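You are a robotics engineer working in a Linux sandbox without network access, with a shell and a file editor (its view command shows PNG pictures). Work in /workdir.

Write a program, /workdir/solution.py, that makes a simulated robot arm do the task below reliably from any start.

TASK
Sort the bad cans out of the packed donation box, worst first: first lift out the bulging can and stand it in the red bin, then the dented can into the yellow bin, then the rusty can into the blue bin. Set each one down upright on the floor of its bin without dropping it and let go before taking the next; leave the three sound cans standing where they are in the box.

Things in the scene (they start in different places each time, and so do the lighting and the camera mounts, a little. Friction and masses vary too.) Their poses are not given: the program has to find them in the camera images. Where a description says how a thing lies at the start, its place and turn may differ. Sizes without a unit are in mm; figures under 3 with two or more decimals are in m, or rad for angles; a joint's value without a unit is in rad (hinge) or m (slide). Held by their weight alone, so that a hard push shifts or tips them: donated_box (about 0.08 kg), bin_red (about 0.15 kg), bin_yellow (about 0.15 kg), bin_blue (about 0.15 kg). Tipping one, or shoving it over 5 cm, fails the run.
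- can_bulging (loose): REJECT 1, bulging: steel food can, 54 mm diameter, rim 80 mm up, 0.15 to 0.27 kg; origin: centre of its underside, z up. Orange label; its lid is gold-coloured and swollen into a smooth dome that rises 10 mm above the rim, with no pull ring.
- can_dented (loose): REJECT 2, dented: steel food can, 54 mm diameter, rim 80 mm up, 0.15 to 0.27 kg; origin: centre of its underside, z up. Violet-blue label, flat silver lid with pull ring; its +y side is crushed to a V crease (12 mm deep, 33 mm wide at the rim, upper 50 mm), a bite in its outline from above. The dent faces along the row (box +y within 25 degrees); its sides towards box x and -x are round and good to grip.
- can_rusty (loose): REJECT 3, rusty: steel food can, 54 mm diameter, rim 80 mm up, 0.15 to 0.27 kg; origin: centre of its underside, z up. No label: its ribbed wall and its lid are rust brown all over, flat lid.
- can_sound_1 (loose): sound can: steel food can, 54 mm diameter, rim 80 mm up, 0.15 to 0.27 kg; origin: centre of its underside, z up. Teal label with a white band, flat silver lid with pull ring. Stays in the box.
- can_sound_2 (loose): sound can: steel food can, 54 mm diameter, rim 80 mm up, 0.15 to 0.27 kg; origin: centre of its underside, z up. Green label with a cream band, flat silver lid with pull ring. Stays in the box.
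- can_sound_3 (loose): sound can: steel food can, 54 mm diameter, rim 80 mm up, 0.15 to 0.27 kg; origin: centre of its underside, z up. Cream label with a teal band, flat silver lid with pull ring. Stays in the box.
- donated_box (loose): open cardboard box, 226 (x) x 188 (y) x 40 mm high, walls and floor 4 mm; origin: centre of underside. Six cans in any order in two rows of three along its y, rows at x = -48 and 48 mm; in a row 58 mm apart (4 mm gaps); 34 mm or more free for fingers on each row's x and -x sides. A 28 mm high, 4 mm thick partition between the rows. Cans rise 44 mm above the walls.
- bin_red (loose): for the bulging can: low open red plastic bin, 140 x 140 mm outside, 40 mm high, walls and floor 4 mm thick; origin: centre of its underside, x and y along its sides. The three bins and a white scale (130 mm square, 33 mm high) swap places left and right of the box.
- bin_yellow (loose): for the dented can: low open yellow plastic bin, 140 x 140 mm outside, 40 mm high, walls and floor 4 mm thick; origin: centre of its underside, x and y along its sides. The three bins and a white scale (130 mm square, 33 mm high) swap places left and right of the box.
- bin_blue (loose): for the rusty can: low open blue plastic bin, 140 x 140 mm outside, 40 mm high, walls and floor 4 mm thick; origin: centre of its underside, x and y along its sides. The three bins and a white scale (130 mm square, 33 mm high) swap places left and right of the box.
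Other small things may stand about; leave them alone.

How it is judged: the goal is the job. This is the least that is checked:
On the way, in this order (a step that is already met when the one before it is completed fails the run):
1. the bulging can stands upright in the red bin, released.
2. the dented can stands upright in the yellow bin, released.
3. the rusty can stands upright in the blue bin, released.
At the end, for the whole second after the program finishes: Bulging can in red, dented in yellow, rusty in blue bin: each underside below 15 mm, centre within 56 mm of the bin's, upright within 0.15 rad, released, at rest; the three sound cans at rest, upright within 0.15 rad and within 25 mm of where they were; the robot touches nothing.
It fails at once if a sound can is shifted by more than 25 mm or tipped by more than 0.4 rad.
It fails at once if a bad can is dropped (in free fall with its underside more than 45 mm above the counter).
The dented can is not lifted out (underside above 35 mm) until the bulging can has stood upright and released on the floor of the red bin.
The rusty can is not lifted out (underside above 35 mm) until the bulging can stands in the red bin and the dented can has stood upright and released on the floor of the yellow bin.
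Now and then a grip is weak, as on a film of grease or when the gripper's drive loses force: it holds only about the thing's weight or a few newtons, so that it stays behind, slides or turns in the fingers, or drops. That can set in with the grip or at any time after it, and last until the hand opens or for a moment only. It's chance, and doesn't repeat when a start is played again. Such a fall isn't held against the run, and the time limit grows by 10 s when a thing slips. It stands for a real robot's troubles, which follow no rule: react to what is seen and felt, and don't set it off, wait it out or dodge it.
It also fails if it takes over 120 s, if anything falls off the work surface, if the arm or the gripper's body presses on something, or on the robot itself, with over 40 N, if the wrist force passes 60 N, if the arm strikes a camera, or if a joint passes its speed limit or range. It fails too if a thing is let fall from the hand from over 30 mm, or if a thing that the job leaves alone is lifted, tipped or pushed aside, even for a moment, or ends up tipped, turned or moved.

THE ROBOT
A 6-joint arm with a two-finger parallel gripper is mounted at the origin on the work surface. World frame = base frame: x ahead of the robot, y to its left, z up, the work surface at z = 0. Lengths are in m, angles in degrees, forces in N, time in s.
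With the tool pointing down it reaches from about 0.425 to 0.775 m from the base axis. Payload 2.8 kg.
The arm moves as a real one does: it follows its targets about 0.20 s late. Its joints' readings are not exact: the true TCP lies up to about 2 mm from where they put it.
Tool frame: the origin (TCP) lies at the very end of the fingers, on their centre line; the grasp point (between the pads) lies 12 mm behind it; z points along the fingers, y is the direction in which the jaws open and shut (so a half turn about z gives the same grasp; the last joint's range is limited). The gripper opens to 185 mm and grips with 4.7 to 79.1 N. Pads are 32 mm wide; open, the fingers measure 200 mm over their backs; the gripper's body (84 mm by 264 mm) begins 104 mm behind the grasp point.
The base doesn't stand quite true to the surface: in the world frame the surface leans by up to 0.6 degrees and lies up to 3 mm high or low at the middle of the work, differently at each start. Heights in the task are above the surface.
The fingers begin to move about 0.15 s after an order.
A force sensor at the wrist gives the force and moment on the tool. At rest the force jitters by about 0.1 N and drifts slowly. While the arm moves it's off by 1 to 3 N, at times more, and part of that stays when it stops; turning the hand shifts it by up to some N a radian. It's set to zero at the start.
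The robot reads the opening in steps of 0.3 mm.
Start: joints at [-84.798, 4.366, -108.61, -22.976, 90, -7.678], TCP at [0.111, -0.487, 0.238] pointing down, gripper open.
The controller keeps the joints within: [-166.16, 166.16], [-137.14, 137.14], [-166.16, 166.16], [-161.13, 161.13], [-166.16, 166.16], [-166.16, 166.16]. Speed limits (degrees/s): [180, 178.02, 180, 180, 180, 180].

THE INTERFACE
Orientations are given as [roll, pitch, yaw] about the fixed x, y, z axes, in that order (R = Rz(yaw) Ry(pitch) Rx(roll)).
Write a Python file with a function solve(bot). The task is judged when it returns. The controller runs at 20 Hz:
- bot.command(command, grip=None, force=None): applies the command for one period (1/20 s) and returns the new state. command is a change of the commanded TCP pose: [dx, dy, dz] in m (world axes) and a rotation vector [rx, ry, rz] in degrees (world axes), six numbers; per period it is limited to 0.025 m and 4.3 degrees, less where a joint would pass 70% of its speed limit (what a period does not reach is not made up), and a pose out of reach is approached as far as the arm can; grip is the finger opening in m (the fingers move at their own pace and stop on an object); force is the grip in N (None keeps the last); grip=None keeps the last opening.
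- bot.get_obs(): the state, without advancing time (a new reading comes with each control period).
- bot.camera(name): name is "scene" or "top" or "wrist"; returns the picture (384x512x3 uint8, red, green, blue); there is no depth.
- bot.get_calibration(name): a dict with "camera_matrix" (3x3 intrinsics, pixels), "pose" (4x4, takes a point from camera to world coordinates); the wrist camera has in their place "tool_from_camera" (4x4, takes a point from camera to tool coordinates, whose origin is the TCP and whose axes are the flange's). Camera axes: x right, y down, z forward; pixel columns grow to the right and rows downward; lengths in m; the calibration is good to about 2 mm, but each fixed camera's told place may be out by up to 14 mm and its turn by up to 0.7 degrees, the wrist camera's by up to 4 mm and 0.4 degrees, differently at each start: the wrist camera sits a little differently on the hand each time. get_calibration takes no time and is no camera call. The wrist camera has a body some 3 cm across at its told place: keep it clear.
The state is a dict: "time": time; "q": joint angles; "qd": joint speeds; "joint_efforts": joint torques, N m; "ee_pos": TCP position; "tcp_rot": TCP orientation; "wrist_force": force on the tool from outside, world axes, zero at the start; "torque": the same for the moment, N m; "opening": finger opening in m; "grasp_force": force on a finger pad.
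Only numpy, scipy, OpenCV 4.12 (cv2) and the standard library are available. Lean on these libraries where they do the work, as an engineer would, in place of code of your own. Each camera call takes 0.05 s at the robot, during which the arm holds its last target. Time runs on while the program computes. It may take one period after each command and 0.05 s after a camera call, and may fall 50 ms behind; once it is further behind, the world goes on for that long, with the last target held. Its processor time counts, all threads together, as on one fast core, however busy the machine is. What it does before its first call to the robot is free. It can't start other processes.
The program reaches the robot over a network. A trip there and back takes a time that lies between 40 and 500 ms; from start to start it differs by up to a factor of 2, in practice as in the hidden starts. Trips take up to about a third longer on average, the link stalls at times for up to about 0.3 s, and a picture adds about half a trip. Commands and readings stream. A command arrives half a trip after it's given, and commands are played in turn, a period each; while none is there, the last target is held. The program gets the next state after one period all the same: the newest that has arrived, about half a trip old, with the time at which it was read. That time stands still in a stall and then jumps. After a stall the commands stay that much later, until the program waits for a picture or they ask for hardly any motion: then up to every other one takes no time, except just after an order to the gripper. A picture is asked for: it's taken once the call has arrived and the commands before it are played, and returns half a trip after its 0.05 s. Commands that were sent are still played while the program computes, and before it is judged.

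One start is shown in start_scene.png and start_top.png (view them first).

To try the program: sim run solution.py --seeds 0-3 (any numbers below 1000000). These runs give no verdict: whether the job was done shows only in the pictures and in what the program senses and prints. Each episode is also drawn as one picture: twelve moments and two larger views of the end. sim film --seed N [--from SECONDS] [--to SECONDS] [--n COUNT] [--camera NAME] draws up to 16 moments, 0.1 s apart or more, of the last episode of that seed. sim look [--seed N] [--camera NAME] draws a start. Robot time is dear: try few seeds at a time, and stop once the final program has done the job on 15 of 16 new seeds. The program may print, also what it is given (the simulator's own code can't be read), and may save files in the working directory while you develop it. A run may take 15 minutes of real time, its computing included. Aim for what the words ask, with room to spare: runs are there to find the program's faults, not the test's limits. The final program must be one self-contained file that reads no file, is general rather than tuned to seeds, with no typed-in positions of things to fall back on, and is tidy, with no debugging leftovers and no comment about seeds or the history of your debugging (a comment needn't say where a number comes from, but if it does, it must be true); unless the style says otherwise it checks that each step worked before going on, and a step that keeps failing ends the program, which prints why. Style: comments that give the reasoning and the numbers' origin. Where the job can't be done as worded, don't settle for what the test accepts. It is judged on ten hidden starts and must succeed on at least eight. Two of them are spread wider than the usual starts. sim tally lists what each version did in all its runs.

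View /workdir/start_scene.png

View /workdir/start_top.png

```bash
cd /workdir; ls -la; sim --help; sim run --help; sim look --help; sim film --help; nproc; python3 -V
```

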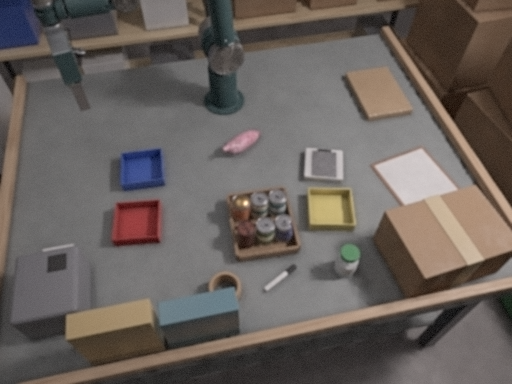

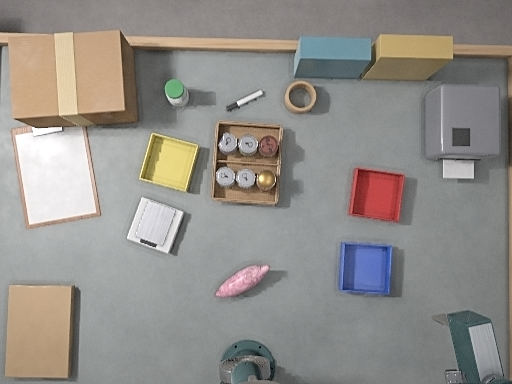

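```text
total 532
drwxr-xr-x  3 agent agent   4096 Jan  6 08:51 .
drwxr-xr-x 23 root  root    4096 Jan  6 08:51 ..
drwxr-xr-x  2 agent agent   4096 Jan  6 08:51 pics
-rw-r--r--  1 agent agent 270568 Jan  1  1970 start_scene.png
-rw-r--r--  1 agent agent 256874 Jan  1  1970 start_top.png
usage: sim [-h] {run,look,film,tally} ...

positional arguments:
  {run,look,film,tally}

options:
  -h, --help            show this help message and exit
usage: sim run [-h] [--seeds SEEDS] [--film] program

positional arguments:
  program

options:
  -h, --help     show this help message and exit
  --seeds SEEDS
  --film
usage: sim look [-h] [--seed SEED] [--camera CAMERA]

options:
  -h, --help       show this help message and exit
  --seed SEED
  --camera CAMERA
usage: sim film [-h] [--seed SEED] [--from START] [--to STOP] [--n N]
                [--camera CAMERA]

options:
  -h, --help       show this help message and exit
  --seed SEED
  --from START
  --to STOP
  --n N
  --camera CAMERA
4
Python 3.13.15
```

```bash
cd /workdir; for s in 1 2 3 4 5 6 7 8; do sim look --seed $s --camera top; done; sim look --seed 1 --camera wrist; ls pics; python3 -c "import cv2,scipy,numpy;print(cv2.__version__,scipy.__version__,numpy.__version__)"
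```

```text
picture: /workdir/pics/look_1.png
picture: /workdir/pics/look_2.png
picture: /workdir/pics/look_3.png
picture: /workdir/pics/look_4.png
picture: /workdir/pics/look_5.png
picture: /workdir/pics/look_6.png
picture: /workdir/pics/look_7.png
picture: /workdir/pics/look_8.png
picture: /workdir/pics/look_9.png
look_1.png
look_2.png
look_3.png
look_4.png
look_5.png
look_6.png
look_7.png
look_8.png
look_9.png
4.12.0 1.16.1 2.3.5
```

```bash
cd /workdir; python3 -c "
import cv2,numpy as np
I=[cv2.imread(f'pics/look_{i}.png') for i in range(1,10)]
print([i.shape for i in I])
I=[cv2.resize(i,(512,384)) for i in I]
cv2.imwrite('m.png',np.vstack([np.hstack(I[i:i+3]) for i in (0,3,6)]))"
```

View /workdir/m.png

```text
[(384, 512, 3), (384, 512, 3), (384, 512, 3), (384, 512, 3), (384, 512, 3), (384, 512, 3), (384, 512, 3), (384, 512, 3), (384, 512, 3)]
```

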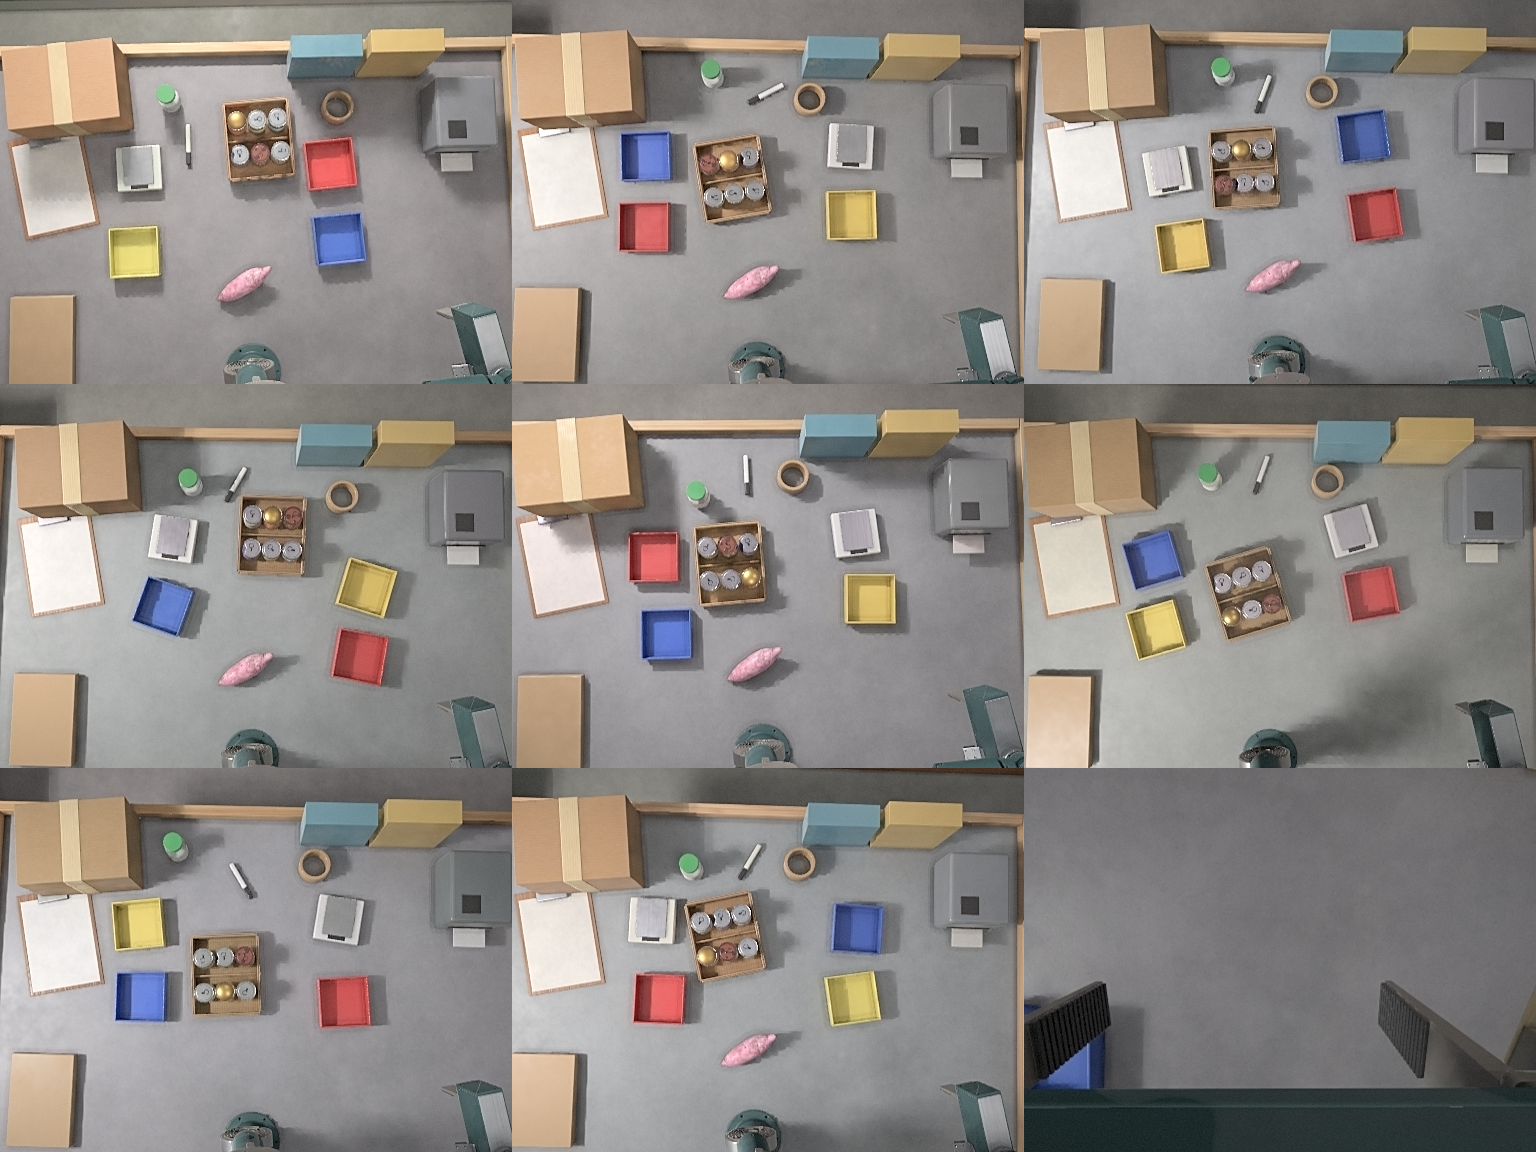

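```bash
cd /workdir; mkdir -p d; cat > probe.py <<'E'
import numpy as np, cv2, pickle
np.set_printoptions(precision=4,suppress=True)
def solve(bot):
    for n in ('top','scene','wrist'): print(n,bot.get_calibration(n))
    print(bot.get_obs())
    im=bot.camera('top'); print(bot.get_obs()['time'])
    for i in range(20):
        s=bot.command([0,0,0.005 if i<4 else 0,0,0,0],grip=0.09); print(s['time'],s['ee_pos'],s['opening'],s['wrist_force'])
E
sim run probe.py --seeds 1
```

```text
seed 1: ran (2.58 s)
  peaks (forces smoothed over 0.04 s; joint_speed as a share of its limit): {'wrist_N': 0.91, 'joint_speed': 0.09}
  printed:
    top {'camera_matrix': array([[481.4494,   0.    , 254.4757],
           [  0.    , 481.4494, 192.8139],
           [  0.    ,   0.    ,   1.    ]]), 'pose': array([[-0.0203, -0.9979,  0.0608,  0.4172],
           [-0.9998,  0.0206,  0.005 , -0.0041],
           [-0.0062, -0.0607, -0.9981,  1.4192],
           [ 0.    ,  0.    ,  0.    ,  1.    ]])}
    scene {'camera_matrix': array([[441.7448,   0.    , 250.9763],
           [  0.    , 441.7448, 193.8381],
           [  0.    ,   0.    ,   1.    ]]), 'pose': array([[ 0.2344,  0.7837, -0.5752,  1.3285],
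           [ 0.9721, -0.1852,  0.1437, -0.2055],
           [ 0.0061, -0.5929, -0.8053,  1.1755],
           [ 0.    ,  0.    ,  0.    ,  1.    ]])}
    wrist {'camera_matrix': array([[323.2395,   0.    , 253.6894],
           [  0.    , 323.2395, 194.8681],
           [  0.    ,   0.    ,   1.    ]]), 'tool_from_camera': array([[ 0.0002, -0.9723, -0.2338,  0.0762],
           [ 1.    ,  0.0003, -0.0006,  0.02  ],
           [ 0.0007, -0.2338,  0.9723, -0.2102],
           [ 0.    ,  0.    ,  0.    ,  1.    ]])}
    {'time': 0.0, 'q': array([ -84.7979,    4.398 , -108.6584,  -22.9465,   90.0004,   -7.677 ]), 'qd': array([-0.0177,  0.0419, -0.1289, -0.0495,  0.183 ,  0.1597]), 'joint_efforts': array([  0.2101, -27.674 ,  23.7837,  -5.4281,   0.0454,   0.0329]), 'ee_pos': array([ 0.1114, -0.4869,  0.2377]), 'tcp_rot': array([-179.985 ,    0.1089,  -77.1209]), 'wrist_force': array([0., 0., 0.]), 'torque': array([0.0088, 0.0058, 0.0033]), 'grasp_force': 0.0, 'opening': 0.184704}
    0.1667
    0.2083 [ 0.1114 -0.4869  0.2377] 0.184704 [-0.0653  0.0156 -0.0353]
    0.2667 [ 0.1114 -0.4869  0.2377] 0.184704 [-0.0313  0.021  -0.0103]
    0.3167 [ 0.1114 -0.4869  0.2377] 0.184704 [-0.0047  0.0006  0.0313]
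    0.3583 [ 0.1114 -0.4871  0.2379] 0.184704 [-0.0376  0.2393 -0.9947]
    0.4083 [ 0.1115 -0.4874  0.2391] 0.184704 [ 0.0064 -0.1014 -0.4354]
    0.4583 [ 0.1115 -0.4872  0.2412] 0.18252 [-0.2278  0.057  -0.9406]
    0.5083 [ 0.1115 -0.4873  0.2447] 0.175656 [-0.0696  0.5938 -0.1804]
    0.5583 [ 0.1115 -0.4877  0.2491] 0.167232 [0.4329 0.6102 0.4541]
    0.6167 [ 0.1116 -0.4884  0.254 ] 0.15662399999999999 [-0.2403  0.2593  0.7021]
    0.6667 [ 0.1116 -0.4887  0.2567] 0.147264 [-0.1623  0.1279  0.5721]
    0.7083 [ 0.1116 -0.4886  0.2579] 0.139464 [-0.0536  0.0336  0.1545]
    0.7667 [ 0.1115 -0.4881  0.2583] 0.128544 [0.0178 0.2788 0.0094]
    0.8083 [ 0.1115 -0.4878  0.2582] 0.120744 [-0.0316  0.114  -0.0079]
    0.8583 [ 0.1115 -0.4875  0.2581] 0.111384 [-0.1473  0.152  -0.2165]
    0.9083 [ 0.1115 -0.4874  0.2581] 0.102024 [ 0.0177  0.2606 -0.2187]
    0.9583 [ 0.1115 -0.4874  0.2581] 0.094224 [ 0.0028  0.2607 -0.0856]
    1.0167 [ 0.1115 -0.4874  0.2582] 0.091416 [0.007  0.1527 0.0286]
    1.0583 [ 0.1115 -0.4874  0.2582] 0.09048 [-0.0159  0.0122  0.0047]
    1.1083 [ 0.1115 -0.4874  0.2583] 0.090168 [-0.1516  0.2205  0.0183]
    1.1583 [ 0.1115 -0.4874  0.2583] 0.090168 [-0.1565  0.0856 -0.0125]
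seed 1 drawn, picture: /workdir/pics/film_1_1.png
1 run
```

```bash
cd /workdir; cat > probe.py <<'E'
import numpy as np, pickle, os
def solve(bot):
    d={n:(bot.camera(n),bot.get_calibration(n)) for n in ('top','scene')}
    pickle.dump(d,open('d/top_%08x.pkl'%(int(abs(d['top'][1]['pose'][0,3])*1e8)),'wb'))
E
time sim run probe.py --seeds 0-11 | grep ran; ls d
```

```text
seed 0: ran (1.72 s)
seed 1: ran (1.73 s)
seed 2: ran (1.7 s)
seed 3: ran (1.62 s)
seed 4: ran (1.65 s)
seed 5: ran (1.78 s)
seed 6: ran (1.73 s)
seed 7: ran (1.65 s)
seed 8: ran (1.67 s)
seed 9: ran (1.67 s)
seed 10: ran (1.67 s)
seed 11: ran (1.75 s)
top_025c24b8.pkl
top_026dcee8.pkl
top_027c8fa4.pkl
top_027dbb3f.pkl
top_0282ac41.pkl
top_028351fb.pkl
top_0284ee4f.pkl
top_02962a4a.pkl
top_02988088.pkl
top_02a80829.pkl
top_02b5f099.pkl
top_02ba59cb.pkl

real	0m9.884s
user	0m0.029s
sys	0m0.011s
```

```bash
cd /workdir; cat > t1.py <<'E'
import numpy as np, cv2, pickle, glob, os
def rect(im,K,T,z,c,half,res):
    # plan view: col ~ x, row ~ y
    A=np.array([[res,0,c[0]-half[0]],[0,res,c[1]-half[1]],[0,0,z],[0,0,1]])
    H=K@np.linalg.inv(T)[:3]@A
    return cv2.warpPerspective(im,H,(int(2*half[0]/res),int(2*half[1]/res)),flags=cv2.INTER_LINEAR|cv2.WARP_INVERSE_MAP)
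O=[]
for f in sorted(glob.glob('d/top_*'),key=os.path.getmtime):
    im,c=pickle.load(open(f,'rb'))['top']
    O.append(rect(im,c['camera_matrix'],c['pose'],.04,(.58,0),(.34,.6),.0025))
cv2.imwrite('m.png',np.vstack([np.hstack(O[:6]),np.hstack(O[6:])])[...,::-1])
H=[cv2.cvtColor(o,cv2.COLOR_RGB2HSV) for o in O]
V=[cv2.cvtColor(np.dstack([h[...,0],np.full_like(h[...,0],255),h[...,1]]),cv2.COLOR_HSV2BGR) for h in H]
cv2.imwrite('m2.png',np.vstack([np.hstack(V[:6]),np.hstack(V[6:])]))
for h in H:
  out=[]
  for lo,hi in((170,186),(20,35),(105,125),(8,19)):
    hh=(h[...,0].astype(int)-lo)%180
    m=((hh<=hi-lo)&(h[...,1]>70)).astype(np.uint8)
    n,l,st,ce=cv2.connectedComponentsWithStats(m)
    out.append([(int(st[i,4]),tuple(int(v) for v in np.median(h[l==i],0))) for i in range(1,n) if st[i,4]>1500])
  print(out)
E
python3 t1.py
```

View /workdir/m.png

```text
[[(3489, (0, 149, 204))], [(3404, (26, 117, 215))], [(3252, (112, 137, 182))], [(2529, (18, 106, 129)), (4110, (13, 109, 120)), (9117, (14, 93, 218))]]
[[(3348, (0, 144, 165))], [(3209, (21, 124, 218))], [(3243, (113, 132, 144))], [(1720, (19, 84, 134)), (4152, (15, 92, 134)), (7627, (15, 86, 187))]]
[[(3399, (0, 134, 200))], [(3530, (22, 129, 202))], [(3347, (114, 125, 191))], [(1760, (18, 92, 143)), (4430, (14, 106, 121)), (6707, (14, 91, 210))]]
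[[(3346, (0, 137, 209))], [(3342, (25, 119, 197))], [(3339, (113, 130, 184))], [(4419, (13, 99, 152)), (7590, (14, 94, 207))]]
[[(3498, (0, 136, 192))], [(3395, (22, 127, 204))], [(3267, (113, 138, 187))], [(2240, (19, 101, 119)), (3097, (15, 111, 105)), (7843, (15, 88, 229))]]
[[(2895, (1, 145, 175))], [(3412, (22, 129, 192))], [(3204, (112, 128, 181))], [(1878, (19, 89, 136)), (4020, (14, 96, 129)), (8088, (15, 89, 190))]]
[[(3394, (0, 133, 170))], [(1824, (20, 97, 172)), (3362, (23, 120, 216))], [(3181, (113, 123, 163))], [(3860, (15, 88, 108)), (8806, (16, 94, 172))]]
[[(3314, (0, 147, 186))], [(3338, (24, 118, 223))], [(3250, (113, 130, 204))], [(1550, (19, 90, 146)), (4109, (16, 93, 142)), (6002, (16, 89, 183))]]
[[(3324, (0, 141, 211))], [(3280, (25, 120, 199))], [(3281, (113, 135, 147))], [(1775, (19, 89, 156)), (3234, (14, 99, 145)), (5735, (14, 95, 190))]]
[[(3211, (0, 129, 165))], [(3277, (27, 122, 191))], [(3196, (113, 117, 193))], [(1816, (19, 90, 143)), (3837, (14, 90, 131)), (6805, (14, 89, 181))]]
[[(3451, (1, 143, 152))], [(3464, (21, 131, 191))], [(3192, (113, 122, 167))], [(1929, (18, 103, 115)), (3381, (14, 114, 97)), (7073, (14, 89, 214))]]
[[(3395, (1, 147, 153))], [(1755, (20, 89, 115)), (3331, (27, 116, 213))], [(3409, (112, 144, 158))], [(8145, (15, 92, 210)), (3353, (14, 110, 114))]]
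```

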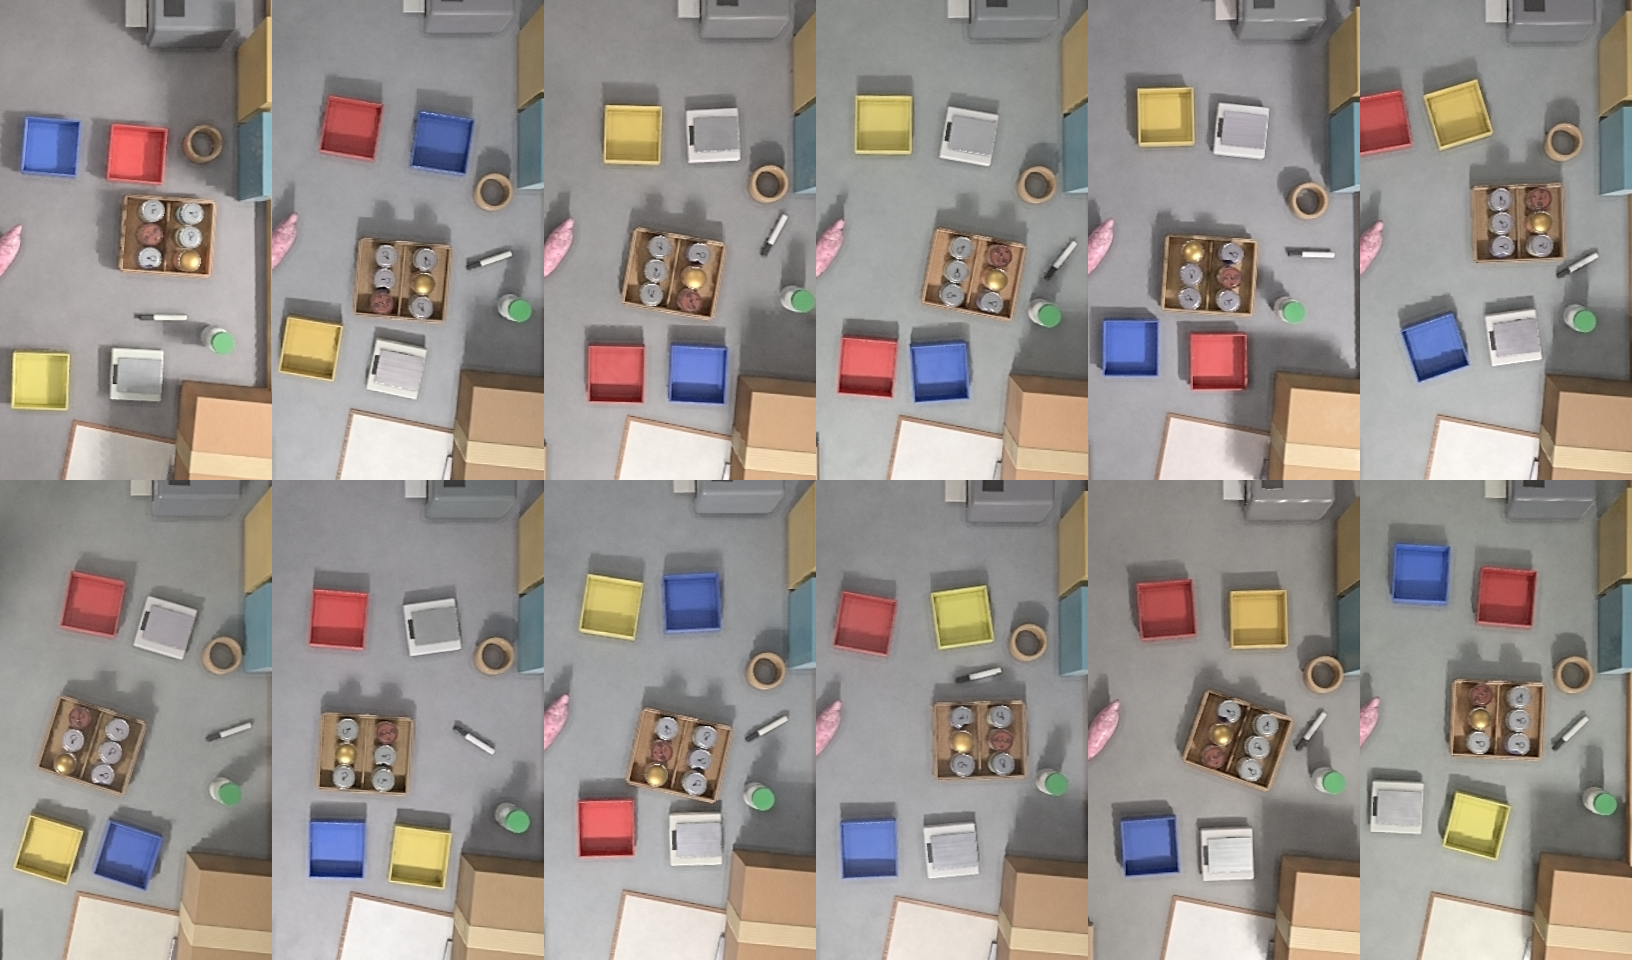

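```bash
cd /workdir; cat > t2.py <<'E'
import numpy as np, cv2, pickle, glob, os
exec(open('t1.py').read().split('O=[]')[0])
f=sorted(glob.glob('d/top_*'),key=os.path.getmtime)[2]
d=pickle.load(open(f,'rb'))
O=[]
for z in (0.0,.12,.15,.18,.21,.24):
    a=[rect(d[n][0],d[n][1]['camera_matrix'],d[n][1]['pose'],z,(.8,0),(.3,.8),.002) for n in ('top','scene')]
    o=cv2.addWeighted(a[0],.5,a[1],.5,0)
    cv2.putText(o,str(z),(5,20),0,.7,(255,0,0),2)
    for x in (.6,.7,.8,.9): cv2.line(o,(int((x-.5)/.002),0),(int((x-.5)/.002),800),(0,0,255),1)
    O.append(o)
cv2.imwrite('m.png',np.hstack(O)[...,::-1])
E
python3 t2.py
```

View /workdir/m.png

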